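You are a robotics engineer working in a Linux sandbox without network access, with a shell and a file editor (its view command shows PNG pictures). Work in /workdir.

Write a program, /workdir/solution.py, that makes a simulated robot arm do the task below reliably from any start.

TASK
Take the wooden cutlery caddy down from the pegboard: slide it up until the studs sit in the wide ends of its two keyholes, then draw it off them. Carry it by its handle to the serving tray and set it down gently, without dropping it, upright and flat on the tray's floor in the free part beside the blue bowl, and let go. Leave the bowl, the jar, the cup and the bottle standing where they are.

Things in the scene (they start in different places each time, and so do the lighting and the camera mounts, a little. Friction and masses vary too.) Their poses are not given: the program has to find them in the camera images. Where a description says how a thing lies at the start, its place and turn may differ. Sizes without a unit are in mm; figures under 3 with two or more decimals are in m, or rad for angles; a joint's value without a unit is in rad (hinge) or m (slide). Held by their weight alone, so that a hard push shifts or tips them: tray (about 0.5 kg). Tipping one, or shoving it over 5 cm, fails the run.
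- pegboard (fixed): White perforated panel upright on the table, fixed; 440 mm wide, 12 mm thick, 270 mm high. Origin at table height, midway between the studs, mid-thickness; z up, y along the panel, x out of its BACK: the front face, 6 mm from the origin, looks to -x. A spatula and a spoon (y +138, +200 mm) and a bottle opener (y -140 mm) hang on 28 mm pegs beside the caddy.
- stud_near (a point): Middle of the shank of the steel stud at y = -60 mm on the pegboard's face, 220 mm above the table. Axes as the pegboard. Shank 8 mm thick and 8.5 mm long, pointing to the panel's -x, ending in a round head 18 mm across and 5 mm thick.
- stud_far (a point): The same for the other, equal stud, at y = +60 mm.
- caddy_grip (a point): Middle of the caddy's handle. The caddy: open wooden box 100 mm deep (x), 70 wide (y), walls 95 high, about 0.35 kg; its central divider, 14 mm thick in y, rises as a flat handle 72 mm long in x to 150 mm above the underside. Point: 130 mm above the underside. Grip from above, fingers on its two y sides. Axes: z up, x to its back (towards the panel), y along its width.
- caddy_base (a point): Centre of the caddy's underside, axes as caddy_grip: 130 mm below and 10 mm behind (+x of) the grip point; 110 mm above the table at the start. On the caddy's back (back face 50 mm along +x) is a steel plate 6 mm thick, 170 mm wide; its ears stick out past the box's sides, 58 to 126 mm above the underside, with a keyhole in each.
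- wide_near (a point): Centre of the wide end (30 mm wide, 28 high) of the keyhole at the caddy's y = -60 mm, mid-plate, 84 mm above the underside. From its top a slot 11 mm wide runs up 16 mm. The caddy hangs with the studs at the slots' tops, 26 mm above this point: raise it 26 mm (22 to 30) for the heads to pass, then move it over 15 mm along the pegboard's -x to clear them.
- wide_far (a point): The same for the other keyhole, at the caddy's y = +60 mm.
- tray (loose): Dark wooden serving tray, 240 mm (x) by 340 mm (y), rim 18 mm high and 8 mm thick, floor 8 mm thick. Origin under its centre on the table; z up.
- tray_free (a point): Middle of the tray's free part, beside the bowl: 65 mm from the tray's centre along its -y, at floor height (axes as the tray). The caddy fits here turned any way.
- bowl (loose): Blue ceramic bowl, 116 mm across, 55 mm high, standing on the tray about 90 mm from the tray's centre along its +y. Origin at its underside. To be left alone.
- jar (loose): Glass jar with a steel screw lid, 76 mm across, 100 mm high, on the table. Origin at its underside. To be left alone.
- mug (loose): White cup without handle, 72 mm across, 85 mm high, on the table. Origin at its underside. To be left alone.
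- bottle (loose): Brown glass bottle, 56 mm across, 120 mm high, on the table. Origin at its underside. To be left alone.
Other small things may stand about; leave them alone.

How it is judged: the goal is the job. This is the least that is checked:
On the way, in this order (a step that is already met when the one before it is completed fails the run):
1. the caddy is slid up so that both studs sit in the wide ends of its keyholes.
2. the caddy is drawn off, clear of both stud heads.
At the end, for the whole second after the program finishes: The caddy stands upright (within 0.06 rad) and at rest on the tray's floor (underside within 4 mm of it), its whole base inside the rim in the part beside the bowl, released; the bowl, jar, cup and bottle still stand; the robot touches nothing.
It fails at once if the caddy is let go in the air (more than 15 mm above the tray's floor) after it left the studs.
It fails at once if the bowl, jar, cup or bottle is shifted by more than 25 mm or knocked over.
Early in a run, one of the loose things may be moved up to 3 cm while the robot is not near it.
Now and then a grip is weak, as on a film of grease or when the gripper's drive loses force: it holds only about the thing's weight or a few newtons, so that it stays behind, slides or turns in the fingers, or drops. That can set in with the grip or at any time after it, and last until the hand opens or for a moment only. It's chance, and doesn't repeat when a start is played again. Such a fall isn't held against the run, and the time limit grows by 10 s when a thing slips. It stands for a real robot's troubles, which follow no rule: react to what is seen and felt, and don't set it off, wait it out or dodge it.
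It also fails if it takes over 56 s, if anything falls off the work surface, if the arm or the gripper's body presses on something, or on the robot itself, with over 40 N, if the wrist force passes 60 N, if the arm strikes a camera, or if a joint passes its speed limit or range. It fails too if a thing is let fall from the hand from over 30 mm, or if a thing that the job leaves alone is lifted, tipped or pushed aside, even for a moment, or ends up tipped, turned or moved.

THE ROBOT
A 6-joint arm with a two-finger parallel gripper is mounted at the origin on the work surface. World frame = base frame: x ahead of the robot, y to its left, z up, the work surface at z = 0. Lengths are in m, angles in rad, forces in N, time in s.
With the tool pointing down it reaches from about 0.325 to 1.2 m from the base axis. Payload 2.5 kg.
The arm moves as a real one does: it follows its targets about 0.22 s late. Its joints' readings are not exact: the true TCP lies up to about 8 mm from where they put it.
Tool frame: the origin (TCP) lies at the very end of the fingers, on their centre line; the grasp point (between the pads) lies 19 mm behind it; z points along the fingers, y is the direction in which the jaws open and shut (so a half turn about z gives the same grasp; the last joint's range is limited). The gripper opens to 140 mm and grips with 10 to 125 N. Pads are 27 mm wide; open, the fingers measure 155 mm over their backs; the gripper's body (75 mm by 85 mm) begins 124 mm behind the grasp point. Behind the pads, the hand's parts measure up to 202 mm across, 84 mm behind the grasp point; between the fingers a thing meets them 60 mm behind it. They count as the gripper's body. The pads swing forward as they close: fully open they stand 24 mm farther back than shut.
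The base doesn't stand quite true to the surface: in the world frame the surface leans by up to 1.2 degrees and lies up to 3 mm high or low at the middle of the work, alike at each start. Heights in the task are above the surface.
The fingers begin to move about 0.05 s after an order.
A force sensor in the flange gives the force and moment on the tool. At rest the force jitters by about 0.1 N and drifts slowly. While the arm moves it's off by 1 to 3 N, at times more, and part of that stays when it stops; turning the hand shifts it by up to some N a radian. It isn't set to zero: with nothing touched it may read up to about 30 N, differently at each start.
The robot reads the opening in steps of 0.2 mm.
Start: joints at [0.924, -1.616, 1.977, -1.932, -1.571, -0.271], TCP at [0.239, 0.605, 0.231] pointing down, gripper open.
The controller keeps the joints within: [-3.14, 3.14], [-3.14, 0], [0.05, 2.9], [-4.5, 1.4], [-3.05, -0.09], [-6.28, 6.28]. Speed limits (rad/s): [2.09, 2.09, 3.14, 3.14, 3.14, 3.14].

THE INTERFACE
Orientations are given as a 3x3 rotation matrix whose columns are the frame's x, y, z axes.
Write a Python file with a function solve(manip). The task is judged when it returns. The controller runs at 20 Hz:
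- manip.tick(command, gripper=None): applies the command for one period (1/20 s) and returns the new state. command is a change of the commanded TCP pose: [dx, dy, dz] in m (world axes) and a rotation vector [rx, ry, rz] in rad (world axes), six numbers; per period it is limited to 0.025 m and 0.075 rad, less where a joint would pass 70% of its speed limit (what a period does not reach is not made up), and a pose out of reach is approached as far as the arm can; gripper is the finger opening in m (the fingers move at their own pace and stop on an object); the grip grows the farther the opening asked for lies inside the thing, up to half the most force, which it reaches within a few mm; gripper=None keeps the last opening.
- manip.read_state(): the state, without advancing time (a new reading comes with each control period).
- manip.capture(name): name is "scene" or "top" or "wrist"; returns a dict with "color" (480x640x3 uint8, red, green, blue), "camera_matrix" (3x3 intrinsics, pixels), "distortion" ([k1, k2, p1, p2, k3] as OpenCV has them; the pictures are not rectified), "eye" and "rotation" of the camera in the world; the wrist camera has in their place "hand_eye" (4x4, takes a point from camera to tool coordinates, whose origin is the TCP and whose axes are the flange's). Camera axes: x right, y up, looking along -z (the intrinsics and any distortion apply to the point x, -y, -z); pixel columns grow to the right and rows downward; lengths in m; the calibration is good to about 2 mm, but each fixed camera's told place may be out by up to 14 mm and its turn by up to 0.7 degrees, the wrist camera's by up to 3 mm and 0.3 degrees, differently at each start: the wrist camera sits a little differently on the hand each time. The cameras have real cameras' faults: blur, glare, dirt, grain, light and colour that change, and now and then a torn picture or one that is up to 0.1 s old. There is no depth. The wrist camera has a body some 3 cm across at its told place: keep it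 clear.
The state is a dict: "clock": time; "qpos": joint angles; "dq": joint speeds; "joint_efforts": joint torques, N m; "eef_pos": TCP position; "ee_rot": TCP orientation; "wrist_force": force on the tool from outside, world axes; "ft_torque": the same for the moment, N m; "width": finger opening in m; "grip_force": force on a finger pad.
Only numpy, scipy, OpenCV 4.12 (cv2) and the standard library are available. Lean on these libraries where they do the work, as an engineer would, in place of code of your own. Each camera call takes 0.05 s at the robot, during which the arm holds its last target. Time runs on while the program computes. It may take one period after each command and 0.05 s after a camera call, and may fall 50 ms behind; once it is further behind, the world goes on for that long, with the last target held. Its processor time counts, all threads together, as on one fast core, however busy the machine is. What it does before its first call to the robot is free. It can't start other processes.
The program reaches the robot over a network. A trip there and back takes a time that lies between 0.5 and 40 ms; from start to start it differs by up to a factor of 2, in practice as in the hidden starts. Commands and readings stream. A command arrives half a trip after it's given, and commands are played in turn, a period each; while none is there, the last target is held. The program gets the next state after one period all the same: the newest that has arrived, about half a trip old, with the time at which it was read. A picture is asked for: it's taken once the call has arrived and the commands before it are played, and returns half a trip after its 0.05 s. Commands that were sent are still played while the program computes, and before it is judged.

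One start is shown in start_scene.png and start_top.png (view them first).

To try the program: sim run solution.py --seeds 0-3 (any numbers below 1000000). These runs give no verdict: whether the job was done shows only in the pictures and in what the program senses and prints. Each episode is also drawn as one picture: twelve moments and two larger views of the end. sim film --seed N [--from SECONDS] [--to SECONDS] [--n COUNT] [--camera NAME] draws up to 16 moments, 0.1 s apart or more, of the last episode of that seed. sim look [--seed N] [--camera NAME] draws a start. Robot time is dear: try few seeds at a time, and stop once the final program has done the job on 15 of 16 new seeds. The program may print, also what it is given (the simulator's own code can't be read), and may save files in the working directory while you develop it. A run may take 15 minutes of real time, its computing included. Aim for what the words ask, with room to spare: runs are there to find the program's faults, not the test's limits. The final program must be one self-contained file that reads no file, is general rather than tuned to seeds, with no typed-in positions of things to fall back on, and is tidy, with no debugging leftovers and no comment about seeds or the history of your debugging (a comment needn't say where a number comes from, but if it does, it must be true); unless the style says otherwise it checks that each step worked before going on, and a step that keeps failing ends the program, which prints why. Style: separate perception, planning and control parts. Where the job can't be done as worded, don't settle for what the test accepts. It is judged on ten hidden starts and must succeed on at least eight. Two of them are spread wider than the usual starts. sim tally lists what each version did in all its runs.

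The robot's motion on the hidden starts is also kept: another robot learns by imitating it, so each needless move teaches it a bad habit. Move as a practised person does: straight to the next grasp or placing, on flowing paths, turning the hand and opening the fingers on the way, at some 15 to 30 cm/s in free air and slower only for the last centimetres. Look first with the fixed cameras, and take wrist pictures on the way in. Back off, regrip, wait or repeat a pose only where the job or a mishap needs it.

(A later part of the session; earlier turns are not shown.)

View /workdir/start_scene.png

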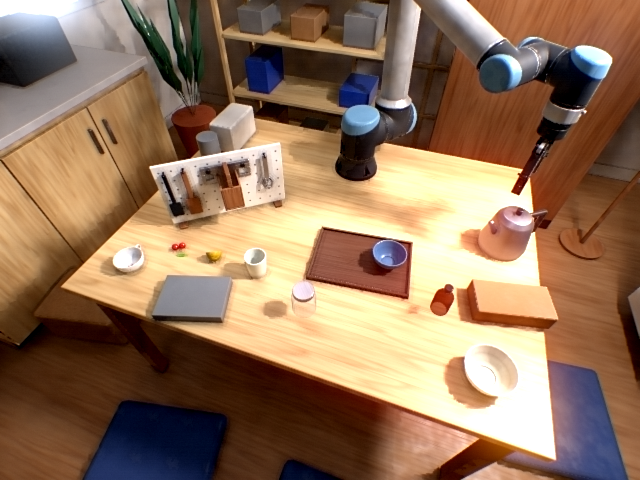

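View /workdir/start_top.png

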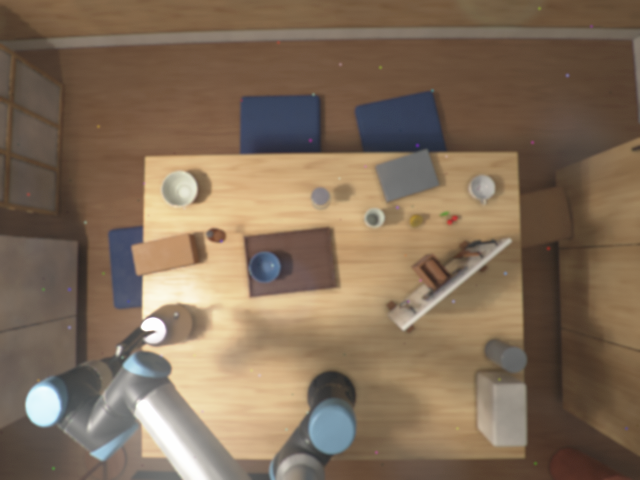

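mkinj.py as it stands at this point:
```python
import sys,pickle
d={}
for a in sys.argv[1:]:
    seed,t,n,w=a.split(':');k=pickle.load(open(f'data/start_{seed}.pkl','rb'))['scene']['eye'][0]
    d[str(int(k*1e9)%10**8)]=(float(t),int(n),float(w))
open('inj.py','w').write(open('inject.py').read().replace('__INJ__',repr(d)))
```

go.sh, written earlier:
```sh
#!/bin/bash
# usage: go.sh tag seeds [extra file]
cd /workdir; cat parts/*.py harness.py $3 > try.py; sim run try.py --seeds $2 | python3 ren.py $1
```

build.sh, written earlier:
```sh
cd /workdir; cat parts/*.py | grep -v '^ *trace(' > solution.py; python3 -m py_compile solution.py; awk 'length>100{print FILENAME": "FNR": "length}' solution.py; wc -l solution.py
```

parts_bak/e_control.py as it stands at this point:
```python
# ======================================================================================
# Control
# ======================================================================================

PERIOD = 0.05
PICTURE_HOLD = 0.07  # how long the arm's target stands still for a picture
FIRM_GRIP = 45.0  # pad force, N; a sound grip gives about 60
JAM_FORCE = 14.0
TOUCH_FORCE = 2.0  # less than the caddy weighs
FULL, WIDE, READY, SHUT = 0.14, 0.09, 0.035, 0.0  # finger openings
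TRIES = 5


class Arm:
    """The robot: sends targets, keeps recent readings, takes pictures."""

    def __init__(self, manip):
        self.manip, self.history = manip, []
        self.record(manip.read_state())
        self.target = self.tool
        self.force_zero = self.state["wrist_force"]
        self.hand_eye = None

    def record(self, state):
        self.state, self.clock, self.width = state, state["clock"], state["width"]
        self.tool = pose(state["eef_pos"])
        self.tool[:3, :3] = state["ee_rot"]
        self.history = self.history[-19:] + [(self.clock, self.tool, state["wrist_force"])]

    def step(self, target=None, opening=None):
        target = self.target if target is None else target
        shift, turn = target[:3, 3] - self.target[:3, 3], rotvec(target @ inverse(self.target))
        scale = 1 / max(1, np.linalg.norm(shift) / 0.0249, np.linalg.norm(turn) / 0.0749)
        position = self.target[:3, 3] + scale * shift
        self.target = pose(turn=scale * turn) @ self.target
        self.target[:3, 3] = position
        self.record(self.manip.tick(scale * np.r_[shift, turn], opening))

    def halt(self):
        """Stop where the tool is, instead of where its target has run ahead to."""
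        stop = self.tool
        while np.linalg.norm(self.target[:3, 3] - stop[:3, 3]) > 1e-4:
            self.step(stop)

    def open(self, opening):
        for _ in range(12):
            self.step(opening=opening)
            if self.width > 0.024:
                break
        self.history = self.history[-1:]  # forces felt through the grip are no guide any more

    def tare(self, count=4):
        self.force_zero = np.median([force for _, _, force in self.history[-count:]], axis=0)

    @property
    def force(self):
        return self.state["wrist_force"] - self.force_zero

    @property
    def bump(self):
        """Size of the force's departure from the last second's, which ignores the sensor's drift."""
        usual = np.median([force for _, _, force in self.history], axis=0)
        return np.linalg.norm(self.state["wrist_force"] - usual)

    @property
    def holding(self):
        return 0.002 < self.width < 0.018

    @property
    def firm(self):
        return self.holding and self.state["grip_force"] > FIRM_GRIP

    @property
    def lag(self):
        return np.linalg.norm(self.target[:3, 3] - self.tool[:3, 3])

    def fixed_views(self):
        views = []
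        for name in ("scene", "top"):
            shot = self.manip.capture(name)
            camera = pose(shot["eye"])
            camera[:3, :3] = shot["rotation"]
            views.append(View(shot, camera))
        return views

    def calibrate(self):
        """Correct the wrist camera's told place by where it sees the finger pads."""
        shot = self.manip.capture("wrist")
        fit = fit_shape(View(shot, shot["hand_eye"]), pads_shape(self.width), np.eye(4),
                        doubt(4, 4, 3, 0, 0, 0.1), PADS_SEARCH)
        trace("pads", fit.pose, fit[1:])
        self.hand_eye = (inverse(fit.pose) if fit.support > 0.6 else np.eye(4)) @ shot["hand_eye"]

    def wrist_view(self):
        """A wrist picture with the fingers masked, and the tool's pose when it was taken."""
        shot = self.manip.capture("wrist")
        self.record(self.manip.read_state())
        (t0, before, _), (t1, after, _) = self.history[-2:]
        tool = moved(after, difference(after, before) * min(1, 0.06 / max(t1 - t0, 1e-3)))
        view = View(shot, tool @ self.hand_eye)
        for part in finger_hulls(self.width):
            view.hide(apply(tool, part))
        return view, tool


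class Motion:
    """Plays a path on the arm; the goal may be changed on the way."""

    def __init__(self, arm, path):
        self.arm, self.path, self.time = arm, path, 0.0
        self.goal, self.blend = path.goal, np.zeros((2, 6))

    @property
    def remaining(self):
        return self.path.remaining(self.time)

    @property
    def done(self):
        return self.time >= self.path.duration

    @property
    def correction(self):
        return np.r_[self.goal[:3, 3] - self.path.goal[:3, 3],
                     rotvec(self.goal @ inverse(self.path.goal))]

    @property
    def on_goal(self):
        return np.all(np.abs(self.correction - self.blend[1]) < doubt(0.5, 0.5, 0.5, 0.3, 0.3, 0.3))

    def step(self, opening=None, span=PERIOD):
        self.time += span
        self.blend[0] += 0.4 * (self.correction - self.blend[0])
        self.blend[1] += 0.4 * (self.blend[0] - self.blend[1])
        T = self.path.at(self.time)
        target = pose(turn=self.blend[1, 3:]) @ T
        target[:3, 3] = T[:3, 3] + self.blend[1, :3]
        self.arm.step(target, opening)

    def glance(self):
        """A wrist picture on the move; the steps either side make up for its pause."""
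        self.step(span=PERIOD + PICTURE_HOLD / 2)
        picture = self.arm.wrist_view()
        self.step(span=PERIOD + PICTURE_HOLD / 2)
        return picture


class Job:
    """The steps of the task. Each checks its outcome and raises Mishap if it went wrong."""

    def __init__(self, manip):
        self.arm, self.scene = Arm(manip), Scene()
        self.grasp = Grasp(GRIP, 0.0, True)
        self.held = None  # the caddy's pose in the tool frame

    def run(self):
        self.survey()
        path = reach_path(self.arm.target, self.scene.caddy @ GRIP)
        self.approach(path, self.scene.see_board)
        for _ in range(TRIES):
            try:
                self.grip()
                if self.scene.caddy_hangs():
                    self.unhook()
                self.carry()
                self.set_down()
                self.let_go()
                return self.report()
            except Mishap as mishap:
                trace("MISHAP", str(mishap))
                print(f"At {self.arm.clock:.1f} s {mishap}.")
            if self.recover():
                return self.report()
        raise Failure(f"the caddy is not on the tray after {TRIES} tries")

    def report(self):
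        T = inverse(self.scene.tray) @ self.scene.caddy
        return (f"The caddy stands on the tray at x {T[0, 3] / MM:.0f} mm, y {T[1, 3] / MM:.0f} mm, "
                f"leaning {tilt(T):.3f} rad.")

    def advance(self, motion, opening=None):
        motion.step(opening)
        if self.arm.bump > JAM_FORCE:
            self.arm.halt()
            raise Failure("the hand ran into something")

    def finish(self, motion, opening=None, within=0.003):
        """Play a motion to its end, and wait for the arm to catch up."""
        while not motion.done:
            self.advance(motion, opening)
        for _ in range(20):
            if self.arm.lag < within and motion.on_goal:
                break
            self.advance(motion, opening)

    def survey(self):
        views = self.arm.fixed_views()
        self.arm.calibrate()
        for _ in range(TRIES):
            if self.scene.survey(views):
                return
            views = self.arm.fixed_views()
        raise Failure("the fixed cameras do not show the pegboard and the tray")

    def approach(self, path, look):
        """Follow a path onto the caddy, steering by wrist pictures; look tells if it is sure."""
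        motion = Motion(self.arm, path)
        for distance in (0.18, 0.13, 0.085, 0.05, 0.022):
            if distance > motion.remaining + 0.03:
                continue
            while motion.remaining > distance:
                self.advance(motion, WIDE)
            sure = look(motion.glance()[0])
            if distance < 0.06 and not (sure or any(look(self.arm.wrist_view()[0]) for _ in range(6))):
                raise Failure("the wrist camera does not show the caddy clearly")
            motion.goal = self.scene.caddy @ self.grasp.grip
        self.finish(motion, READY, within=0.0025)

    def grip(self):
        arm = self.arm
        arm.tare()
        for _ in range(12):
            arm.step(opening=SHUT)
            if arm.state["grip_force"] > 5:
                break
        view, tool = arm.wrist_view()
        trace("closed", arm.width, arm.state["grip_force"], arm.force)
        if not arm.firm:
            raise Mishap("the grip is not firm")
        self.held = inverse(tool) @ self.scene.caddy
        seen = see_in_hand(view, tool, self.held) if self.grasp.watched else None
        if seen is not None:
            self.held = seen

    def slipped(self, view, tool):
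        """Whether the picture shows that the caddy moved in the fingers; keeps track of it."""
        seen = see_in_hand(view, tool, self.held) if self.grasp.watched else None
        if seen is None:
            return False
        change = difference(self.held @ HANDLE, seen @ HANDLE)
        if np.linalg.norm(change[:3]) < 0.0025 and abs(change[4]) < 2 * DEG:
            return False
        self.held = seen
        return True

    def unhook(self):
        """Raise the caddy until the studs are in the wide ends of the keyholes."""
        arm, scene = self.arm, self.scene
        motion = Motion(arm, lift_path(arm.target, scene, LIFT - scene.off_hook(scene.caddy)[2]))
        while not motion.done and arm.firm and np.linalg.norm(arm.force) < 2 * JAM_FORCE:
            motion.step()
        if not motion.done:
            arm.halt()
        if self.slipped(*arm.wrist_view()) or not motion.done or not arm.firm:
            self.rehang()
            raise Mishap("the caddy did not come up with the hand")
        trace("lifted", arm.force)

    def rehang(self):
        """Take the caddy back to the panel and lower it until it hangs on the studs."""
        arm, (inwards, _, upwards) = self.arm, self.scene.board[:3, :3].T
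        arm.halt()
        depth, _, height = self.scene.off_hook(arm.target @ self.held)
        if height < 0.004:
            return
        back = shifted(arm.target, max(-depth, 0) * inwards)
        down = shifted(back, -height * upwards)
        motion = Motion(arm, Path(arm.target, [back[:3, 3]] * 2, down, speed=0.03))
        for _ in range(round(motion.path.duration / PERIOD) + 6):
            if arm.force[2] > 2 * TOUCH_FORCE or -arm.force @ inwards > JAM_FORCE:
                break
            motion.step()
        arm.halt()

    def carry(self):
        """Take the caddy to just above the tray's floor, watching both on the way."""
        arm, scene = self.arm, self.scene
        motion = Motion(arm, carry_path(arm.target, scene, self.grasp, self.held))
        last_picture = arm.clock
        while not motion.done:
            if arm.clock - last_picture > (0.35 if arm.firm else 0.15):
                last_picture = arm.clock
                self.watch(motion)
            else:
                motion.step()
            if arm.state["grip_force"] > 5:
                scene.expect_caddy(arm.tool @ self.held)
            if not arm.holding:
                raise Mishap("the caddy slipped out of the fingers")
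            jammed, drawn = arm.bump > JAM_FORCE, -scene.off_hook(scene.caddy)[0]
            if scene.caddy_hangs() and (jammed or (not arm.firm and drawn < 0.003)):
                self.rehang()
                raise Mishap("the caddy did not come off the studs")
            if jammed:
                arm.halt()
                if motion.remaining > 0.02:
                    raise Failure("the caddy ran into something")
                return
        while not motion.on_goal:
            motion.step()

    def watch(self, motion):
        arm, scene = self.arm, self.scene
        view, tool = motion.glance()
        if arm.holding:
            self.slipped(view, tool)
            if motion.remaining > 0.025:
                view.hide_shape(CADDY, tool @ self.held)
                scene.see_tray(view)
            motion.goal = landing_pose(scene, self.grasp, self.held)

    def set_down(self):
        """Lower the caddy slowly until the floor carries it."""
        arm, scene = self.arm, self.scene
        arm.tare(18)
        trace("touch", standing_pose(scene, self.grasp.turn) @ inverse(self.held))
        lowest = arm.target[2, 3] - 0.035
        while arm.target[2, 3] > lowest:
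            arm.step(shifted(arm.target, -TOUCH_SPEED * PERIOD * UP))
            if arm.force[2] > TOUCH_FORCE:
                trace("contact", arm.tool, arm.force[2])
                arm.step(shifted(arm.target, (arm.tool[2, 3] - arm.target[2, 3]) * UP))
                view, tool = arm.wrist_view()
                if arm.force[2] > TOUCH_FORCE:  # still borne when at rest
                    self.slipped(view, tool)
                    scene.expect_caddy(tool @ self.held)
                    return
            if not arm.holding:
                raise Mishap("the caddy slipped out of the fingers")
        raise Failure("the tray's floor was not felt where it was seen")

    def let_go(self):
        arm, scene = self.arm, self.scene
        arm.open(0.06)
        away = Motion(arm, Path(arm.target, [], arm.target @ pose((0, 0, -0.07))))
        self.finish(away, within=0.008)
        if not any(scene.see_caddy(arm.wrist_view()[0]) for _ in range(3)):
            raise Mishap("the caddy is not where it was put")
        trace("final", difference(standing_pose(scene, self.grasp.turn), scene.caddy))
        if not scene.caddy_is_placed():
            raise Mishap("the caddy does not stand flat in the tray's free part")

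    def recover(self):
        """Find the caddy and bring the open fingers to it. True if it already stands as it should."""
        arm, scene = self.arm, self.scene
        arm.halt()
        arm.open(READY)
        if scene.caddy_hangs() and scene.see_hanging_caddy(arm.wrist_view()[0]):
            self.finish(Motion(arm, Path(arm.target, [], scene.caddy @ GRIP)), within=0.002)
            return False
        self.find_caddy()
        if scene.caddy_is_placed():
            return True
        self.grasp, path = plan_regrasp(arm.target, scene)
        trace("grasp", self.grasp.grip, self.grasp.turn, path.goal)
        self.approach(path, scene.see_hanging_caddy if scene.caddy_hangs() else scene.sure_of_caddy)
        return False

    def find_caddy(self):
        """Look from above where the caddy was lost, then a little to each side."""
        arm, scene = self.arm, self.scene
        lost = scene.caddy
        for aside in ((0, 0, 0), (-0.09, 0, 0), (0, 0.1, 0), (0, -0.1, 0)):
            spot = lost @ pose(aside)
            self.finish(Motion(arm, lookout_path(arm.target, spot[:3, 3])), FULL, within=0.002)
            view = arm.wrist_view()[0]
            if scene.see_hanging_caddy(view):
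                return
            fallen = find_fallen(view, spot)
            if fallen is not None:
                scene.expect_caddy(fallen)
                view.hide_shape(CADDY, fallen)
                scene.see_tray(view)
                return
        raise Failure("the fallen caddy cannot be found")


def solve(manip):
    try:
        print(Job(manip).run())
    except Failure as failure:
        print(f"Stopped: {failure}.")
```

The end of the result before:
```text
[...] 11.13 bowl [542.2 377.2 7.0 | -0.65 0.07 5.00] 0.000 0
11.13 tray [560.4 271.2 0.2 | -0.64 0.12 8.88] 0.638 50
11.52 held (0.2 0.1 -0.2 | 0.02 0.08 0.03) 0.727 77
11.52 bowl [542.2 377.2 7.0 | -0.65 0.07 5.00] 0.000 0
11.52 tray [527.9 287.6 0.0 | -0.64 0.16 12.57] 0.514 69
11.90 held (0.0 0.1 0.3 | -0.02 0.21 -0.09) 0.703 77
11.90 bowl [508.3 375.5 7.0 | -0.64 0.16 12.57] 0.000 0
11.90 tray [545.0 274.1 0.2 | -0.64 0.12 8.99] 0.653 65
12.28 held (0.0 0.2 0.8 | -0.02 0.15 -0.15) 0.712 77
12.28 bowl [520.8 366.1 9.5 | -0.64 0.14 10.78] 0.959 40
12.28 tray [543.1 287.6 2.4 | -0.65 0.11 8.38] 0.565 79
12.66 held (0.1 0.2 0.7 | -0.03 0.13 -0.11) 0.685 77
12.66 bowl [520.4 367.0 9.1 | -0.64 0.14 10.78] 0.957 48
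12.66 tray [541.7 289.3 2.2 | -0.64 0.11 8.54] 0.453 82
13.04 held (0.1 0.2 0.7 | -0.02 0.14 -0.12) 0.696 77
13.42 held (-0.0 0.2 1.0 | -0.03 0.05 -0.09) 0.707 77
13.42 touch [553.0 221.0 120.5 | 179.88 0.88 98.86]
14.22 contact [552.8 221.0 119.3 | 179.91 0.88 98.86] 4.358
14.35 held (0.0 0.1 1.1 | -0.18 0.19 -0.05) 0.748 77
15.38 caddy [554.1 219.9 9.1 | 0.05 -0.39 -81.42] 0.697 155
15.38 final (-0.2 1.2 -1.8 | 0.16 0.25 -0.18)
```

```bash
cd /workdir && export OMP_NUM_THREADS=1 OPENBLAS_NUM_THREADS=1; cat show.py; python3 show.py f_13 6.0 9.6 | tail -80
```

```text
import pickle,sys,numpy as np
np.set_printoptions(precision=1,suppress=True,linewidth=200,floatmode='fixed')
L=pickle.load(open(f'data/{sys.argv[1]}.pkl','rb'))
t0,t1=(float(sys.argv[2]),float(sys.argv[3])) if len(sys.argv)>2 else (0,-1)
f0=None;prev=None
for e in L:
    if e[0]=='trace': print(e[4])
    if e[0] in('tick','read'):
        s=e[1]
        if t0<=s['clock']<=t1:
            if f0 is None: f0=s['wrist_force'];m0=s['ft_torque']
            R=s['ee_rot'];v=np.linalg.norm(s['eef_pos']-prev['eef_pos'])/max(s['clock']-prev['clock'],1e-3) if prev else 0
            print('    %.3f'%s['clock'],s['eef_pos']*1e3,'v%.0f'%(v*1e3),'F',(s['wrist_force']-f0)@R,'M(cNm)',(s['ft_torque']-m0)@R*100,'w %.1f g %.1f'%(s['width']*1e3,s['grip_force']),e[3] if e[0]=='tick' else 'read')
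        prev=s
    7.442 [ 585.1 -314.7  241.4] v22 F [0.6 0.8 5.5] M(cNm) [-27.6  20.6   2.5] w 27.4 g 0.0 0.035
    7.517 [ 585.0 -314.6  241.4] v2 F [0.7 0.9 4.8] M(cNm) [-31.4  20.4   3.2] w 34.9 g 0.0 read
7.52 caddy [583.1 -318.8 116.1 | 0.51 -1.76 -141.77] 0.575 110
    7.567 [ 585.1 -314.7  241.6] v6 F [0.5 0.8 4.7] M(cNm) [-32.3  20.2   3.7] w 35.1 g 0.0 0.035
    7.617 [ 585.1 -314.7  241.8] v3 F [0.4 1.1 4.7] M(cNm) [-32.0  20.2   3.4] w 35.1 g 0.0 0.035
    7.667 [ 585.2 -314.7  241.8] v2 F [0.5 1.0 4.4] M(cNm) [-31.8  21.0   2.7] w 35.1 g 0.0 0.035
    7.717 [ 585.2 -314.8  241.3] v11 F [0.8 0.9 4.2] M(cNm) [-31.5  20.7   4.0] w 35.1 g 0.0 0.035
    7.767 [ 585.2 -314.9  240.0] v26 F [0.8 1.3 4.2] M(cNm) [-32.2  19.5   2.3] w 35.1 g 0.0 0.035
    7.817 [ 585.1 -314.9  237.8] v44 F [1.2 0.4 4.4] M(cNm) [-32.4  20.4   5.3] w 35.1 g 0.0 0.035
    7.867 [ 585.0 -314.9  235.2] v53 F [0.7 0.1 4.8] M(cNm) [-32.0  20.6   4.3] w 35.1 g 0.0 0.035
    7.917 [ 584.8 -314.8  232.6] v52 F [0.8 1.4 5.0] M(cNm) [-32.1  19.2   2.6] w 35.1 g 0.0 0.035
    7.967 [ 584.6 -314.8  230.4] v43 F [0.4 1.0 5.1] M(cNm) [-31.6  20.1   3.7] w 35.1 g 0.0 0.035
    8.017 [ 584.6 -314.8  228.9] v30 F [0.7 1.1 5.2] M(cNm) [-32.1  20.4   3.7] w 35.1 g 0.0 0.035
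    8.067 [ 584.5 -314.8  227.8] v22 F [0.3 1.0 5.1] M(cNm) [-31.8  19.6   2.9] w 35.1 g 0.0 0.035
    8.117 [ 584.5 -314.8  227.1] v15 F [0.1 0.8 4.8] M(cNm) [-32.2  19.0   3.1] w 35.1 g 0.0 0.035
    8.167 [ 584.5 -314.8  226.6] v9 F [0.7 1.0 4.9] M(cNm) [-32.2  19.5   3.4] w 35.1 g 0.0 0.0
    8.217 [ 584.5 -314.8  226.3] v7 F [0.4 0.8 4.7] M(cNm) [-32.6  19.6   3.6] w 31.0 g 0.0 0.0
    8.267 [ 584.5 -314.8  226.1] v4 F [0.6 1.0 4.4] M(cNm) [-32.5  19.8   3.5] w 18.8 g 0.0 0.0
    8.317 [ 584.6 -314.9  226.2] v6 F [0.4 0.8 0.4] M(cNm) [-1.9  4.8  1.2] w 12.3 g 61.4 0.0
    8.400 [ 584.6 -315.0  226.2] v1 F [ 0.4 -0.0 -0.4] M(cNm) [18.7  4.6  1.3] w 12.3 g 61.4 read
8.40 closed 0.012 61.423 [-0.55249113  0.97645727  5.4898962 ]
8.40 held (0.3 0.3 2.0 | -0.21 0.24 -0.10) 0.690 77
    8.450 [ 584.7 -315.0  226.2] v1 F [ 0.3 -0.1 -0.9] M(cNm) [26.5  2.6  1.6] w 12.3 g 61.4 0.0
    8.500 [ 584.6 -315.0  226.2] v1 F [ 0.4  0.0 -0.1] M(cNm) [19.3  3.6  1.7] w 12.3 g 61.4 0.0
    8.550 [ 584.6 -314.9  226.3] v2 F [0.9 2.0 3.9] M(cNm) [-53.2  16.3   0.9] w 12.3 g 61.1 0.0
    8.600 [ 584.4 -314.7  226.6] v8 F [0.9 0.9 8.4] M(cNm) [-32.9  22.7   1.9] w 12.3 g 60.7 0.0
    8.650 [ 584.3 -314.5  227.4] v17 F [1.0 0.9 9.0] M(cNm) [-29.5  29.6   2.4] w 12.3 g 60.7 0.0
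    8.700 [ 584.2 -314.4  228.9] v31 F [0.6 1.2 9.0] M(cNm) [-32.3  31.6   4.1] w 12.3 g 60.7 0.0
    8.750 [ 584.3 -314.4  231.0] v42 F [0.1 1.1 8.4] M(cNm) [-32.0  29.9   3.0] w 12.3 g 60.7 0.0
    8.800 [ 584.3 -314.3  233.4] v48 F [0.4 0.2 9.3] M(cNm) [-32.5  28.5   3.3] w 12.3 g 60.7 0.0
    8.850 [ 584.4 -314.3  236.0] v52 F [0.8 0.7 8.9] M(cNm) [-32.0  25.7   4.6] w 12.3 g 60.7 0.0
    8.900 [ 584.4 -314.2  238.8] v54 F [0.1 0.7 8.8] M(cNm) [-31.6  25.6   3.5] w 12.3 g 60.7 0.0
    8.950 [ 584.4 -314.1  241.5] v56 F [0.0 0.5 9.2] M(cNm) [-31.3  26.2   1.8] w 12.3 g 60.7 0.0
    9.033 [ 584.5 -314.1  245.7] v50 F [1.0 0.9 8.8] M(cNm) [-32.5  25.5   2.7] w 12.3 g 60.7 read
9.03 held (-0.1 0.2 0.2 | 0.02 0.02 -0.04) 0.688 77
9.03 lifted [ 0.36542824  0.33552302 -3.68669141]
    9.083 [ 584.6 -314.0  247.5] v36 F [0.5 0.3 8.3] M(cNm) [-32.2  25.7   4.1] w 12.3 g 60.7 0.0
    9.133 [ 584.6 -314.0  248.7] v25 F [0.1 0.9 8.3] M(cNm) [-32.2  22.3   3.6] w 12.3 g 60.7 0.0
    9.183 [ 584.8 -313.8  249.6] v18 F [0.4 0.6 8.7] M(cNm) [-31.9  21.5   2.6] w 12.3 g 60.7 0.0
    9.233 [ 585.1 -313.5  250.2] v16 F [-0.0  0.8  9.2] M(cNm) [-31.2  20.5   3.7] w 12.3 g 60.7 0.0
    9.283 [ 585.8 -312.9  250.5] v18 F [-0.2  0.9  8.9] M(cNm) [-31.5  20.6   2.6] w 12.3 g 60.7 0.0
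    9.333 [ 586.8 -312.1  250.8] v25 F [0.0 0.8 9.3] M(cNm) [-32.0  22.3   3.1] w 12.3 g 60.7 0.0
    9.383 [ 587.9 -311.2  251.0] v30 F [0.3 0.5 9.0] M(cNm) [-31.3  23.5   3.8] w 12.3 g 60.7 0.0
    9.433 [ 589.3 -310.2  251.2] v34 F [-0.2  0.8  9.0] M(cNm) [-31.3  20.7   3.7] w 12.3 g 60.7 0.0
    9.483 [ 590.9 -308.9  251.3] v41 F [-0.3  0.6  8.6] M(cNm) [-31.6  16.9   3.1] w 12.3 g 60.7 0.0
    9.558 [ 594.4 -306.1  251.7] v60 F [-0.6  0.7  8.8] M(cNm) [-30.5   6.6   3.5] w 12.3 g 60.7 read
9.61 held (-0.1 0.2 0.2 | 0.03 0.00 -0.04) 0.702 77
9.61 bowl [542.2 377.2 7.0 | -0.65 0.07 5.00] 0.000 0
9.61 tray [550.0 287.5 0.0 | -0.65 0.07 5.00] 0.000 0
9.99 held (-0.0 0.1 0.1 | 0.02 0.09 -0.07) 0.708 77
9.99 bowl [542.2 377.2 7.0 | -0.65 0.07 5.00] 0.000 0
9.99 tray [550.0 287.5 0.0 | -0.65 0.07 5.00] 0.000 0
10.38 held (0.0 0.1 -0.1 | 0.02 0.13 0.01) 0.722 77
10.38 bowl [542.2 377.2 7.0 | -0.65 0.07 5.00] 0.000 0
10.38 tray [550.0 287.5 0.0 | -0.65 0.07 5.00] 0.000 0
10.76 held (0.1 0.1 0.1 | 0.09 0.21 0.00) 0.695 77
10.76 bowl [542.2 377.2 7.0 | -0.65 0.07 5.00] 0.000 0
10.76 tray [556.4 282.2 0.1 | -0.64 0.12 9.22] 0.764 27
11.13 held (0.4 0.1 -0.1 | 0.11 0.20 0.10) 0.710 77
11.13 bowl [542.2 377.2 7.0 | -0.65 0.07 5.00] 0.000 0
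11.13 tray [560.4 271.2 0.2 | -0.64 0.12 8.88] 0.638 50
11.52 held (0.2 0.1 -0.2 | 0.02 0.08 0.03) 0.727 77
11.52 bowl [542.2 377.2 7.0 | -0.65 0.07 5.00] 0.000 0
11.52 tray [527.9 287.6 0.0 | -0.64 0.16 12.57] 0.514 69
11.90 held (0.0 0.1 0.3 | -0.02 0.21 -0.09) 0.703 77
11.90 bowl [508.3 375.5 7.0 | -0.64 0.16 12.57] 0.000 0
11.90 tray [545.0 274.1 0.2 | -0.64 0.12 8.99] 0.653 65
12.28 held (0.0 0.2 0.8 | -0.02 0.15 -0.15) 0.712 77
12.28 bowl [520.8 366.1 9.5 | -0.64 0.14 10.78] 0.959 40
12.28 tray [543.1 287.6 2.4 | -0.65 0.11 8.38] 0.565 79
12.66 held (0.1 0.2 0.7 | -0.03 0.13 -0.11) 0.685 77
12.66 bowl [520.4 367.0 9.1 | -0.64 0.14 10.78] 0.957 48
12.66 tray [541.7 289.3 2.2 | -0.64 0.11 8.54] 0.453 82
13.04 held (0.1 0.2 0.7 | -0.02 0.14 -0.12) 0.696 77
13.42 held (-0.0 0.2 1.0 | -0.03 0.05 -0.09) 0.707 77
13.42 touch [553.0 221.0 120.5 | 179.88 0.88 98.86]
14.22 contact [552.8 221.0 119.3 | 179.91 0.88 98.86] 4.358
14.35 held (0.0 0.1 1.1 | -0.18 0.19 -0.05) 0.748 77
15.38 caddy [554.1 219.9 9.1 | 0.05 -0.39 -81.42] 0.697 155
15.38 final (-0.2 1.2 -1.8 | 0.16 0.25 -0.18)
```

```bash
cd /workdir && python3 show.py f_13 5.8 7.5 | grep -E "^    |inject|MISHAP"; python3 show.py f_13 13.3 15.0 | grep -E "^    "
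```

```text
    5.825 [ 584.5 -314.7  227.9] v21 F [0.0 0.0 0.0] M(cNm) [0.0 0.0 0.0] w 35.1 g 0.0 0.035
    5.875 [ 584.5 -314.7  227.2] v14 F [-0.2 -0.1 -0.3] M(cNm) [ 0.5 -1.0  1.1] w 35.1 g 0.0 0.0
    5.925 [ 584.5 -314.7  226.7] v10 F [-0.3 -0.5 -0.1] M(cNm) [-0.1 -0.1  1.2] w 31.0 g 0.0 0.0
    5.975 [ 584.5 -314.7  226.4] v7 F [-0.5 -0.5 -0.3] M(cNm) [ 0.6 -0.5  2.2] w 18.8 g 0.0 0.0
    6.025 [ 584.6 -314.9  226.3] v3 F [-0.9 -0.7 -4.9] M(cNm) [ 32.8 -20.0  -3.0] w 12.3 g 61.4 0.0
    6.108 [ 584.6 -314.9  226.3] v1 F [-0.6 -2.5 -6.8] M(cNm) [ 94.1 -23.4  -0.3] w 12.3 g 61.7 read
    6.158 [ 584.6 -314.9  226.3] v0 F [-0.9 -2.4 -7.5] M(cNm) [106.4 -27.4  -0.2] w 12.3 g 61.7 0.0
    6.208 [ 584.7 -315.0  226.3] v0 F [-0.8 -2.6 -7.3] M(cNm) [103.2 -28.2   0.9] w 12.3 g 61.7 0.0
    6.258 [ 584.6 -314.9  226.4] v2 F [-0.5 -0.5 -2.6] M(cNm) [ 18.4 -14.2  -1.1] w 12.3 g 61.3 0.0
    6.308 [ 584.5 -314.8  226.7] v7 F [-0.2  0.0  3.1] M(cNm) [-1.8 -3.0 -0.6] w 12.3 g 60.7 0.0
    6.358 [ 584.3 -314.6  227.4] v16 F [-0.2 -0.2  4.3] M(cNm) [3.2 6.7 1.1] w 12.3 g 60.7 0.0
    6.408 [ 584.3 -314.4  229.0] v31 F [ 0.2 -0.0  3.8] M(cNm) [2.8 7.5 0.4] w 12.3 g 60.7 0.0
    6.458 [ 584.3 -314.4  231.0] v41 F [-0.3  0.1  4.1] M(cNm) [1.0 6.8 0.5] w 12.3 g 60.7 0.0
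    6.508 [ 584.3 -314.3  233.4] v48 F [-0.1  0.4  4.5] M(cNm) [ 1.2  6.1 -0.9] w 12.3 g 60.7 0.0
    6.558 [ 584.3 -314.3  236.0] v51 F [0.3 0.5 4.1] M(cNm) [ 0.7  5.6 -0.1] w 12.3 g 60.7 0.0
    6.608 [ 584.4 -314.2  238.7] v54 F [-0.4  0.0  4.5] M(cNm) [ 0.3  7.6 -0.2] w 12.3 g 60.7 0.0
6.61 inject 
    6.658 [ 584.4 -314.2  241.5] v55 F [-0.5  0.4  4.5] M(cNm) [1.5 5.8 0.7] w 12.3 g 60.7 0.014
    6.742 [ 584.6 -314.1  245.7] v50 F [-1.1  0.1  2.9] M(cNm) [-15.6   2.6   2.3] w 13.9 g 1.1 read
6.74 inject 
    6.792 [ 584.7 -314.1  247.6] v39 F [-0.4  0.3  1.4] M(cNm) [9.1 1.5 0.7] w 13.9 g 0.7 0.014
6.79 inject 
    6.842 [ 584.7 -314.1  248.8] v24 F [-0.6  0.2  1.5] M(cNm) [-10.2   0.5  -0.9] w 13.9 g 0.8 0.014
6.84 inject 
    6.892 [ 584.8 -314.2  248.9] v2 F [-0.5 -0.2 -1.9] M(cNm) [16.2  7.6 -0.7] w 13.9 g 1.1 0.014
6.89 inject 
    6.942 [ 584.8 -314.2  248.4] v11 F [-0.3 -1.0 -2.1] M(cNm) [27.6  0.7 -0.0] w 13.9 g 1.1 0.014
6.94 inject 
    6.992 [ 584.7 -314.2  247.4] v20 F [-0.5  0.3 -2.6] M(cNm) [14.1 -2.1 -1.6] w 13.9 g 1.2 0.014
6.99 inject 
    7.042 [ 584.7 -314.3  246.2] v23 F [-0.5  1.1 -2.6] M(cNm) [ 9.4 -1.7 -1.9] w 13.9 g 1.3 0.014
7.04 inject 
    7.092 [ 584.7 -314.3  244.9] v26 F [-0.5  0.3 -2.6] M(cNm) [ 7.2 -1.1 -1.6] w 13.9 g 1.4 0.014
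    7.142 [ 584.7 -314.3  243.6] v28 F [-0.1  0.3 -3.2] M(cNm) [11.3 -1.9 -2.3] w 13.9 g 1.5 0.0
    7.192 [ 584.9 -314.5  242.5] v21 F [ -2.8 -11.9 -33.3] M(cNm) [454.6 -94.0  -0.2] w 11.4 g 59.7 0.0
    7.242 [ 585.2 -314.8  242.3] v10 F [ -5.2 -18.4 -45.7] M(cNm) [ 687.4 -180.7    0.9] w 11.4 g 63.8 0.0
7.24 MISHAP the caddy did not come up with the hand
    7.292 [ 585.4 -315.1  242.1] v8 F [ -7.0 -22.1 -53.8] M(cNm) [ 840.0 -239.5    0.5] w 11.4 g 64.6 0.0
    7.342 [ 585.5 -315.1  242.3] v5 F [ -5.4 -14.7 -38.7] M(cNm) [ 573.6 -189.6   -0.8] w 11.4 g 63.0 0.035
    7.392 [ 585.5 -315.2  242.3] v1 F [ 0.3  1.1 -2.2] M(cNm) [-11.4  16.0   0.5] w 15.3 g 0.0 0.035
    7.442 [ 585.1 -314.7  241.4] v22 F [-0.3  0.1  0.7] M(cNm) [ 5.2  0.6 -0.5] w 27.4 g 0.0 0.035
    13.367 [552.8 220.9 133.5] v66 F [0.0 0.0 0.0] M(cNm) [0.0 0.0 0.0] w 12.3 g 60.8 read
    13.417 [552.7 220.9 130.9] v53 F [-0.3 -0.3  1.3] M(cNm) [ 1.3 -0.6  0.2] w 12.3 g 60.8 0.0
    13.467 [552.7 221.0 128.9] v40 F [-0.2 -0.3  0.9] M(cNm) [ 0.9 -1.0  0.1] w 12.3 g 60.8 0.0
    13.517 [552.7 221.0 127.4] v29 F [-0.5  0.1  0.5] M(cNm) [ 0.5 -2.2 -0.5] w 12.3 g 60.8 0.0
    13.567 [552.7 221.0 126.3] v22 F [-0.4 -0.0  0.2] M(cNm) [ 1.4 -2.1  1.0] w 12.3 g 60.8 0.0
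    13.617 [552.7 221.0 125.4] v18 F [-0.7  0.1  0.5] M(cNm) [ 0.0 -2.3 -0.2] w 12.3 g 60.8 0.0
    13.667 [552.7 221.0 124.7] v14 F [-0.3  0.4 -0.1] M(cNm) [ 1.7 -2.0  0.3] w 12.3 g 60.8 0.0
    13.717 [552.7 221.0 124.1] v12 F [-0.4  0.1 -0.4] M(cNm) [ 0.2 -2.1  0.9] w 12.3 g 60.8 0.0
    13.767 [552.7 221.0 123.6] v11 F [-0.2  0.5 -0.1] M(cNm) [ 1.2 -1.2 -0.5] w 12.3 g 60.8 0.0
    13.817 [552.7 221.0 123.0] v11 F [-0.5  0.1 -0.1] M(cNm) [ 0.3 -1.7 -0.7] w 12.3 g 60.8 0.0
    13.867 [552.7 221.0 122.5] v10 F [-0.1  0.4 -0.1] M(cNm) [ 0.2 -0.8  0.0] w 12.3 g 60.8 0.0
    13.917 [552.7 221.0 122.0] v10 F [-0.2  0.0 -0.1] M(cNm) [ 2.0 -1.5  0.6] w 12.3 g 60.8 0.0
    13.967 [552.7 221.0 121.5] v10 F [-0.2  0.0 -0.1] M(cNm) [ 0.9 -1.5  0.7] w 12.3 g 60.8 0.0
    14.017 [552.7 221.0 121.1] v9 F [-0.3  0.2 -0.1] M(cNm) [ 1.1 -1.1  1.2] w 12.3 g 60.8 0.0
    14.067 [552.7 221.0 120.7] v9 F [-0.3 -0.1 -0.5] M(cNm) [ 0.8 -2.3  0.1] w 12.3 g 60.8 0.0
    14.117 [552.7 221.0 120.2] v9 F [-0.5  0.1 -0.1] M(cNm) [ 1.4 -1.9 -0.3] w 12.3 g 60.8 0.0
    14.167 [552.7 221.0 119.7] v9 F [0.1 0.4 0.1] M(cNm) [ 0.4 -0.9 -0.7] w 12.3 g 60.8 0.0
    14.217 [552.8 221.0 119.3] v8 F [-1.5  0.4 -4.3] M(cNm) [  5.4 -30.2  -0.8] w 12.3 g 61.3 0.0
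    14.267 [553.1 221.0 119.2] v7 F [ -2.9  -1.6 -10.5] M(cNm) [ 87.4 -56.4  -8.9] w 12.3 g 62.0 0.0
    14.350 [553.4 221.0 119.1] v4 F [ -2.4  -2.6 -12.2] M(cNm) [124.5 -35.2 -12.2] w 12.3 g 62.2 read
    14.400 [553.4 221.0 119.2] v2 F [-1.6 -1.5 -9.3] M(cNm) [ 80.8 -15.2 -10.0] w 12.3 g 61.9 0.06
    14.450 [553.2 221.1 119.1] v3 F [-0.2  0.3 -2.7] M(cNm) [ 4.8  1.2 -0.5] w 16.5 g 0.0 0.06
    14.500 [553.1 221.0 119.1] v3 F [-0.1  0.6 -3.1] M(cNm) [ 1.3 -1.5 -0.5] w 28.4 g 0.0 0.06
    14.550 [553.0 221.0 119.1] v1 F [-0.3  0.7 -2.8] M(cNm) [ 0.2 -2.1 -1.9] w 41.0 g 0.0 0.06
    14.600 [553.1 221.0 119.2] v2 F [-0.3  0.8 -2.7] M(cNm) [ 1.4 -0.9 -0.8] w 53.5 g 0.0 0.06
    14.650 [553.0 221.0 119.4] v4 F [-0.3  0.7 -2.6] M(cNm) [ 1.4 -0.9 -1.2] w 59.8 g 0.0 0.06
    14.700 [552.9 221.1 120.1] v13 F [-0.6  0.5 -2.1] M(cNm) [-0.1 -1.1 -1.1] w 60.0 g 0.0 0.06
    14.750 [552.9 221.0 121.5] v29 F [-0.3  0.0 -2.6] M(cNm) [ 0.4 -2.2 -0.2] w 60.0 g 0.0 0.06
    14.800 [552.8 221.1 124.0] v51 F [-0.4  0.2 -2.1] M(cNm) [ 1.1 -2.9  0.7] w 60.0 g 0.0 0.06
    14.850 [552.8 221.1 127.9] v76 F [-0.4  0.2 -1.9] M(cNm) [ 0.7 -2.1 -1.1] w 60.0 g 0.0 0.06
    14.900 [552.8 221.2 133.1] v105 F [-0.3 -0.1 -1.8] M(cNm) [-0.3 -0.8 -0.5] w 60.0 g 0.0 0.06
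    14.950 [552.9 221.3 139.7] v133 F [-0.2  0.2 -3.0] M(cNm) [ 1.1 -2.2 -0.3] w 60.0 g 0.0 0.06
    15.000 [553.0 221.4 147.2] v151 F [-0.1  1.0 -2.5] M(cNm) [ 0.5 -1.9  0.7] w 60.0 g 0.0 0.06
```

```bash
cd /workdir && export OMP_NUM_THREADS=1 OPENBLAS_NUM_THREADS=1; python3 - <<'E'
import re
s=open('parts/e_control.py').read()
a=s.index("    def rehang(self):"); b=s.index("    def carry(self):")
new='''    def rehang(self):
        """Take the caddy back to the panel and lower it until it is seen or felt to hang.

        This goes at touching speed, as a loose grip may take hold again at any moment.
        """
        arm, (inwards, _, upwards) = self.arm, self.scene.board[:3, :3].T
        arm.halt()
        for tick in range(100):
            if tick % 5 == 0:
                self.slipped(*arm.wrist_view())
            depth, _, height = self.scene.off_hook(arm.target @ self.held)
            trace('rehang', depth * 1e3, height * 1e3, arm.force)
            if height < 0.003 or arm.force[2] > 2 * TOUCH_FORCE:
                break
            at_panel = depth > -0.001 or -arm.force @ inwards > 2 * TOUCH_FORCE
            direction = -upwards if at_panel else inwards
            arm.step(shifted(arm.target, TOUCH_SPEED * PERIOD * direction))
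        arm.halt()

'''
open('parts/e_control.py','w').write(s[:a]+new+s[b:])
E
bash build.sh; python3 mkinj.py 13:0.75:8:0.014 14:0.6:1:0.0138 15:1.0:5:0.014 && ./go.sh g 13-15 inj.py; for s in 13 14 15; do echo == $s; python3 show.py g_$s | grep -vE "bowl|tray|board" | head -70; done
```

```text
1202 solution.py
seed 13: ran (16.44 s, 0.27 s of it while the program computed)
  peaks (forces smoothed over 0.04 s; joint_speed as a share of its limit): {'wrist_N': 12.03, 'joint_speed': 0.29}
  printed:
    At 7.0 s the caddy did not come up with the hand.
    The caddy stands on the tray at (1, -65) mm, leaning 0.006 rad.
    /workdir/data/s_87685806.pkl
seed 14: ran (21.43 s, 0.2 s of it while the program computed)
  peaks (forces smoothed over 0.04 s; joint_speed as a share of its limit): {'wrist_N': 34.54, 'joint_speed': 0.3}
  printed:
    At 8.8 s the caddy did not come up with the hand.
    At 12.2 s the caddy did not come off the studs.
    The caddy stands on the tray at (0, -64) mm, leaning 0.004 rad.
    /workdir/data/s_83705273.pkl
seed 15: ran (22.82 s, 0.98 s of it while the program computed)
  peaks (forces smoothed over 0.04 s; joint_speed as a share of its limit): {'wrist_N': 12.27, 'joint_speed': 0.3}
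  printed:
    At 7.9 s the caddy did not come off the studs.
    At 9.4 s the grip is not firm.
    The caddy stands on the tray at (0, -65) mm, leaning 0.009 rad.
    /workdir/data/s_66400344.pkl
seed 13 drawn, picture: /workdir/pics/film_41_13.png
seed 14 drawn, picture: /workdir/pics/film_41_14.png
seed 15 drawn, picture: /workdir/pics/film_41_15.png
3 run
== 13
0.00 pads [-0.2 1.8 -0.8 | -0.00 0.00 0.00] 0.972 34
0.00 survey 0.991 1.000 [537.5 -350.0 0.0 | 0.00 0.00 -140.00] [550.0 287.5 0.0 | 0.00 0.00 5.00]
6.15 closed 0.012 61.662 [-1.90017255  1.70170164  7.30090977]
6.15 held (0.3 0.1 1.9 | -0.22 0.29 -0.08) 0.685 77
6.65 inject 
6.78 held (-0.1 0.2 0.2 | -0.01 0.02 -0.05) 0.683 77
6.78 inject 
6.91 held (0.0 0.3 -19.9 | 0.03 0.80 0.01) 0.652 82
6.91 rehang -0.022 0.494 [-0.55988422 -0.24062283 -0.79632026]
6.91 inject 
6.96 MISHAP the caddy did not come up with the hand
6.96 inject 
7.01 inject 
7.06 inject 
7.11 inject 
7.24 caddy [582.4 -317.7 115.9 | 0.55 -1.81 -141.83] 0.583 114
7.24 inject 
8.18 closed 0.012 61.605 [-1.61728572  0.59233773  5.59854946]
8.18 held (0.3 0.1 2.1 | -0.19 0.25 -0.10) 0.685 77
8.80 held (-0.0 0.1 0.0 | -0.01 0.03 -0.03) 0.692 77
8.80 lifted [-0.72458795 -0.05980949 -3.73741024]
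9.38 held (-0.0 0.1 0.1 | -0.00 0.05 -0.04) 0.706 77
9.77 held (0.0 0.1 -0.1 | -0.03 0.10 -0.06) 0.715 77
10.15 held (0.1 0.1 -0.1 | -0.04 0.17 0.01) 0.720 77
10.53 held (0.2 0.1 -0.1 | 0.04 0.22 0.00) 0.694 77
10.91 held (0.4 0.1 -0.2 | 0.06 0.18 0.11) 0.717 77
11.29 held (0.2 0.1 -0.3 | -0.03 0.08 -0.03) 0.748 77
11.67 held (0.0 0.1 0.3 | -0.08 0.16 -0.10) 0.736 77
12.05 held (0.0 0.2 0.6 | -0.08 0.14 -0.15) 0.715 77
12.43 held (0.0 0.2 0.7 | -0.10 0.10 -0.10) 0.699 77
12.81 held (0.1 0.2 0.6 | -0.09 0.11 -0.13) 0.727 77
13.19 held (0.0 0.2 0.7 | -0.09 0.06 -0.11) 0.739 77
13.19 touch [555.2 213.3 119.4 | 179.91 0.90 98.51]
13.89 contact [555.1 213.2 119.2 | 179.92 0.90 98.51] 7.778
14.03 held (0.0 0.1 0.9 | -0.20 0.25 -0.06) 0.750 77
15.06 caddy [556.2 212.3 9.2 | 0.03 -0.35 -81.94] 0.690 155
15.06 final (-0.3 1.2 -0.7 | 0.14 0.29 -0.34)
== 14
0.00 pads [-1.5 0.6 -0.2 | 0.00 0.00 -0.02] 0.968 34
0.00 survey 0.990 1.000 [475.0 -375.0 0.0 | 0.00 0.00 -125.00] [550.0 212.5 0.0 | 0.00 0.00 -15.00]
6.08 closed 0.012 61.643 [-0.75618381  2.23950402  6.4729869 ]
6.08 held (0.0 0.4 1.4 | -0.12 0.26 -0.05) 0.763 77
6.42 inject 
6.65 held (-0.0 0.0 -0.1 | -0.07 -0.01 -0.03) 0.757 78
6.78 held (-0.0 0.0 -0.0 | -0.09 -0.04 -0.04) 0.761 78
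6.78 rehang -0.276 16.743 [-0.2664031   0.39193048 -5.87134296]
6.83 rehang -0.276 16.293 [-0.61299894 -0.01481327 -5.31725713]
6.88 rehang -0.276 15.843 [-0.25238251  0.04059084 -4.67465638]
6.93 rehang -0.276 15.393 [-0.61069685  0.05063206 -4.54806173]
6.98 rehang -0.276 14.943 [-0.50302863  0.05800229 -4.3178418 ]
7.11 held (-0.0 0.0 -0.1 | -0.07 -0.05 -0.03) 0.759 78
7.11 rehang -0.276 14.493 [-0.54238483  0.02440735 -4.70280991]
7.16 rehang -0.276 14.043 [-0.189277   -0.22862315 -4.52926315]
7.21 rehang -0.276 13.593 [-0.25028699 -0.45139252 -4.46542965]
7.26 rehang -0.276 13.143 [-0.33226095 -0.25498999 -4.45690146]
7.31 rehang -0.276 12.693 [-0.26214525 -0.13711836 -4.44782032]
7.44 held (-0.0 0.0 -0.1 | -0.08 -0.05 -0.03) 0.756 78
7.44 rehang -0.276 12.243 [-0.40366518 -0.36914419 -4.61467272]
7.49 rehang -0.276 11.793 [-0.12689648 -0.25625507 -4.39717922]
7.54 rehang -0.276 11.343 [-0.57977488 -0.25814192 -4.48266276]
7.59 rehang -0.276 10.893 [-0.68630859 -0.35986332 -4.39704252]
7.64 rehang -0.276 10.443 [-0.78438714 -0.16095686 -4.16234664]
7.77 held (-0.1 0.0 0.0 | -0.08 -0.09 -0.04) 0.768 77
7.77 rehang -0.276 9.993 [-0.61152491 -0.64736277 -4.28957969]
7.82 rehang -0.276 9.543 [-0.92490817 -0.48419556 -4.60781239]
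7.87 rehang -0.276 9.093 [-0.86543946 -0.44941196 -3.84168519]
7.92 rehang -0.276 8.643 [-0.74525639 -0.6353387  -4.03441353]
7.97 rehang -0.276 8.193 [-0.26287848 -0.57347009 -4.28419253]
8.09 held (-0.1 0.0 -0.1 | -0.06 -0.13 -0.03) 0.756 78
8.09 rehang -0.276 7.743 [-0.36985853 -0.49192184 -3.94375986]
8.14 rehang -0.276 7.293 [-0.42909418 -0.42320328 -3.88140366]
8.19 rehang -0.276 6.843 [-0.31939852 -0.64352489 -4.00511135]
8.24 rehang -0.276 6.393 [-0.57947843 -0.42872381 -4.16677011]
8.29 rehang -0.276 5.943 [-0.99913824 -0.85579341 -3.75745171]
8.43 held (-0.1 0.0 0.0 | -0.07 -0.14 -0.03) 0.767 77
8.43 rehang -0.276 5.493 [-1.29797248 -0.97009359 -3.43988608]
8.47 rehang -0.276 5.043 [-1.25059991 -0.82866444 -3.64802892]
8.53 rehang -0.276 4.593 [-1.04043015 -1.22441003 -3.63391321]
8.57 rehang -0.276 4.143 [-1.16499504 -1.13203953 -3.8725339 ]
8.62 rehang -0.276 3.693 [-1.41030414 -1.36349734 -3.92238875]
8.75 held (-0.0 0.0 0.0 | -0.08 -0.13 -0.01) 0.764 77
8.75 rehang -0.276 3.243 [-1.37577924 -1.48158775 -3.57149731]
8.80 rehang -0.276 2.793 [-1.27881367 -1.50550105 -3.50306423]
8.85 MISHAP the caddy did not come up with the hand
9.13 caddy [500.9 -346.0 124.0 | 2.95 -8.93 -124.57] 0.667 109
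9.86 closed 0.012 60.844 [ 1.39181564 -0.16163015  7.34269327]
9.86 held (3.7 -0.9 -5.2 | -0.18 7.28 -0.15) 0.670 79
10.28 held (0.2 0.8 -0.3 | -0.48 0.00 -0.14) 0.749 79
10.28 lifted [ 1.25698794 -3.47178465 -6.83625173]
10.62 held (0.7 0.9 -0.4 | -0.47 0.03 -0.07) 0.722 79
10.62 rehang -0.866 13.498 [-14.59398662 -29.25906761 -12.29303346]
10.67 rehang -0.866 13.048 [-13.27898996 -21.41477841  -6.0094401 ]
10.72 rehang -0.866 12.598 [-11.01550385 -14.59125345  -1.43453412]
10.77 rehang -0.866 12.148 [-8.87650554 -9.91470353  1.90622368]
10.82 rehang -0.866 11.698 [-6.26756608 -7.914961    1.99436222]
10.94 held (0.2 0.8 -0.4 | -0.50 -0.11 -0.14) 0.747 79
10.94 rehang -0.866 11.248 [-3.17178516 -5.39993266  0.99948425]
10.99 rehang -0.866 10.798 [-2.50594676 -5.1203124   0.52684508]
11.04 rehang -0.866 10.348 [-2.45588411 -4.90244115  0.57085989]
11.09 rehang -0.866 9.898 [-2.13708653 -4.92021828  0.32854399]
11.14 rehang -0.866 9.448 [-2.70306165 -4.83143032  0.50361128]
11.28 held (0.1 0.8 -0.3 | -0.52 -0.15 -0.15) 0.746 79
11.28 rehang -0.866 8.998 [-2.16469731 -5.11351636  0.43457078]
11.32 rehang -0.866 8.548 [-2.60191398 -5.3072221   0.74060466]
11.38 rehang -0.866 8.098 [-2.12482319 -5.46147651  0.69249759]
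11.43 rehang -0.866 7.648 [-2.16534898 -5.3192272   0.74116458]
11.47 rehang -0.866 7.198 [-2.30027676 -5.35727622  0.46968036]
11.60 held (0.2 0.8 -0.4 | -0.50 -0.05 -0.15) 0.747 79
== 15
0.00 pads [-0.2 -2.8 -1.6 | 0.00 -0.00 -0.01] 0.969 34
0.00 survey 0.994 1.000 [437.5 -437.5 0.0 | 0.00 0.00 -150.00] [425.0 100.0 0.0 | 0.00 0.00 10.00]
6.47 closed 0.012 61.622 [-0.12306008  1.2049135   4.88024905]
6.47 held (-0.1 0.3 1.2 | -0.18 0.22 -0.05) 0.767 77
7.10 held (-0.0 0.0 -0.0 | -0.06 -0.02 -0.04) 0.782 77
7.10 lifted [ 0.5625833  -0.16327001 -4.2687279 ]
7.25 inject 
7.30 inject 
7.35 inject 
7.47 held (-1.1 -0.0 -7.4 | 0.01 -1.26 0.13) 0.805 80
7.47 rehang -2.277 18.950 [ 1.59680365  0.14025541 -1.18206094]
7.47 inject 
7.53 rehang -1.827 18.950 [1.735366   0.27187687 0.12025095]
7.53 inject 
7.58 rehang -1.377 18.950 [1.87377198 0.050012   0.20674216]
7.62 rehang -0.927 18.950 [ 2.31384091 -0.29694341  0.38649122]
7.67 rehang -0.927 18.500 [3.96000749 1.75414925 3.0562631 ]
7.81 held (-2.4 -0.0 -1.1 | -0.04 -1.18 -0.17) 0.784 81
7.81 rehang -2.912 17.865 [5.51811666 4.36464001 7.38913002]
7.86 MISHAP the caddy did not come off the studs
8.14 caddy [487.5 -416.2 126.7 | 0.46 -6.01 -147.89] 0.446 138
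9.42 closed 0.000 0.000 [-0.12941744 -0.24019151  0.3511313 ]
9.42 MISHAP the grip is not firm
9.69 caddy [482.1 -421.5 101.9 | 1.81 -1.34 -147.58] 0.326 104
10.77 caddy [486.7 -419.2 100.9 | 1.45 -2.90 -147.63] 0.360 214
10.77 cand 0.594 [483.5 -421.8 19.6 | 0.61 -2.77 -148.47] 0.612 210
10.77 cand 0.599 [464.2 -435.0 12.6 | 1.40 -12.43 -148.18] 0.635 199
10.77 cand 0.665 [483.4 -422.9 7.2 | 1.41 -3.01 -148.08] 0.709 228
10.77 cand 0.668 [483.4 -422.9 7.2 | 1.39 -3.02 -148.10] 0.712 228
10.77 cand 0.686 [483.4 -422.9 7.1 | 1.40 -3.01 -148.11] 0.731 228
10.77 cand 0.592 [477.7 -413.2 11.5 | -5.64 -2.74 -148.05] 0.617 211
10.77 cand 0.687 [483.2 -422.3 7.2 | 1.10 -2.97 -148.11] 0.728 211
10.77 cand 0.693 [483.6 -422.8 7.3 | 1.42 -2.94 -148.07] 0.738 228
10.77 cand 0.564 [471.2 -441.6 22.1 | 6.74 -12.75 -147.97] 0.585 198
10.77 cand 0.552 [478.6 -426.6 -7.0 | 1.94 -6.76 -148.08] 0.602 204
10.77 cand 0.566 [456.5 -440.1 13.3 | 1.53 -16.26 -147.99] 0.649 187
10.77 cand 0.616 [477.5 -413.3 5.2 | -5.45 -2.81 -148.35] 0.646 211
10.77 fallen [483.6 -422.8 7.3 | 1.42 -2.94 -148.07] 0.693 228
10.77 grasp [-10.0 0.0 113.0 | 180.00 0.00 180.00] 0 [495.5 -412.1 119.6 | 178.58 2.94 31.93]
11.84 caddy [483.5 -422.8 7.0 | 1.39 -2.97 -148.12] 0.702 225
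12.18 caddy [480.8 -423.2 8.7 | 0.80 -4.56 -148.07] 0.696 191
12.55 caddy [485.9 -419.9 8.8 | 0.79 -1.19 -148.19] 0.712 180
12.88 caddy [485.5 -420.0 9.1 | 0.73 -1.50 -148.37] 0.676 172
13.30 caddy [485.7 -419.4 9.4 | 0.55 -1.34 -148.50] 0.717 161
14.12 closed 0.012 62.802 [-1.96235647  3.13534262 10.7430865 ]
19.31 touch [432.2 44.3 127.0 | -179.61 0.59 99.70]
20.31 contact [431.9 44.4 130.8 | -179.58 0.57 99.70] 4.489
21.46 caddy [433.1 32.6 11.6 | -0.53 -1.12 -80.92] 0.717 148
21.46 final (0.4 0.2 -1.5 | -0.09 -0.52 -0.62)
```

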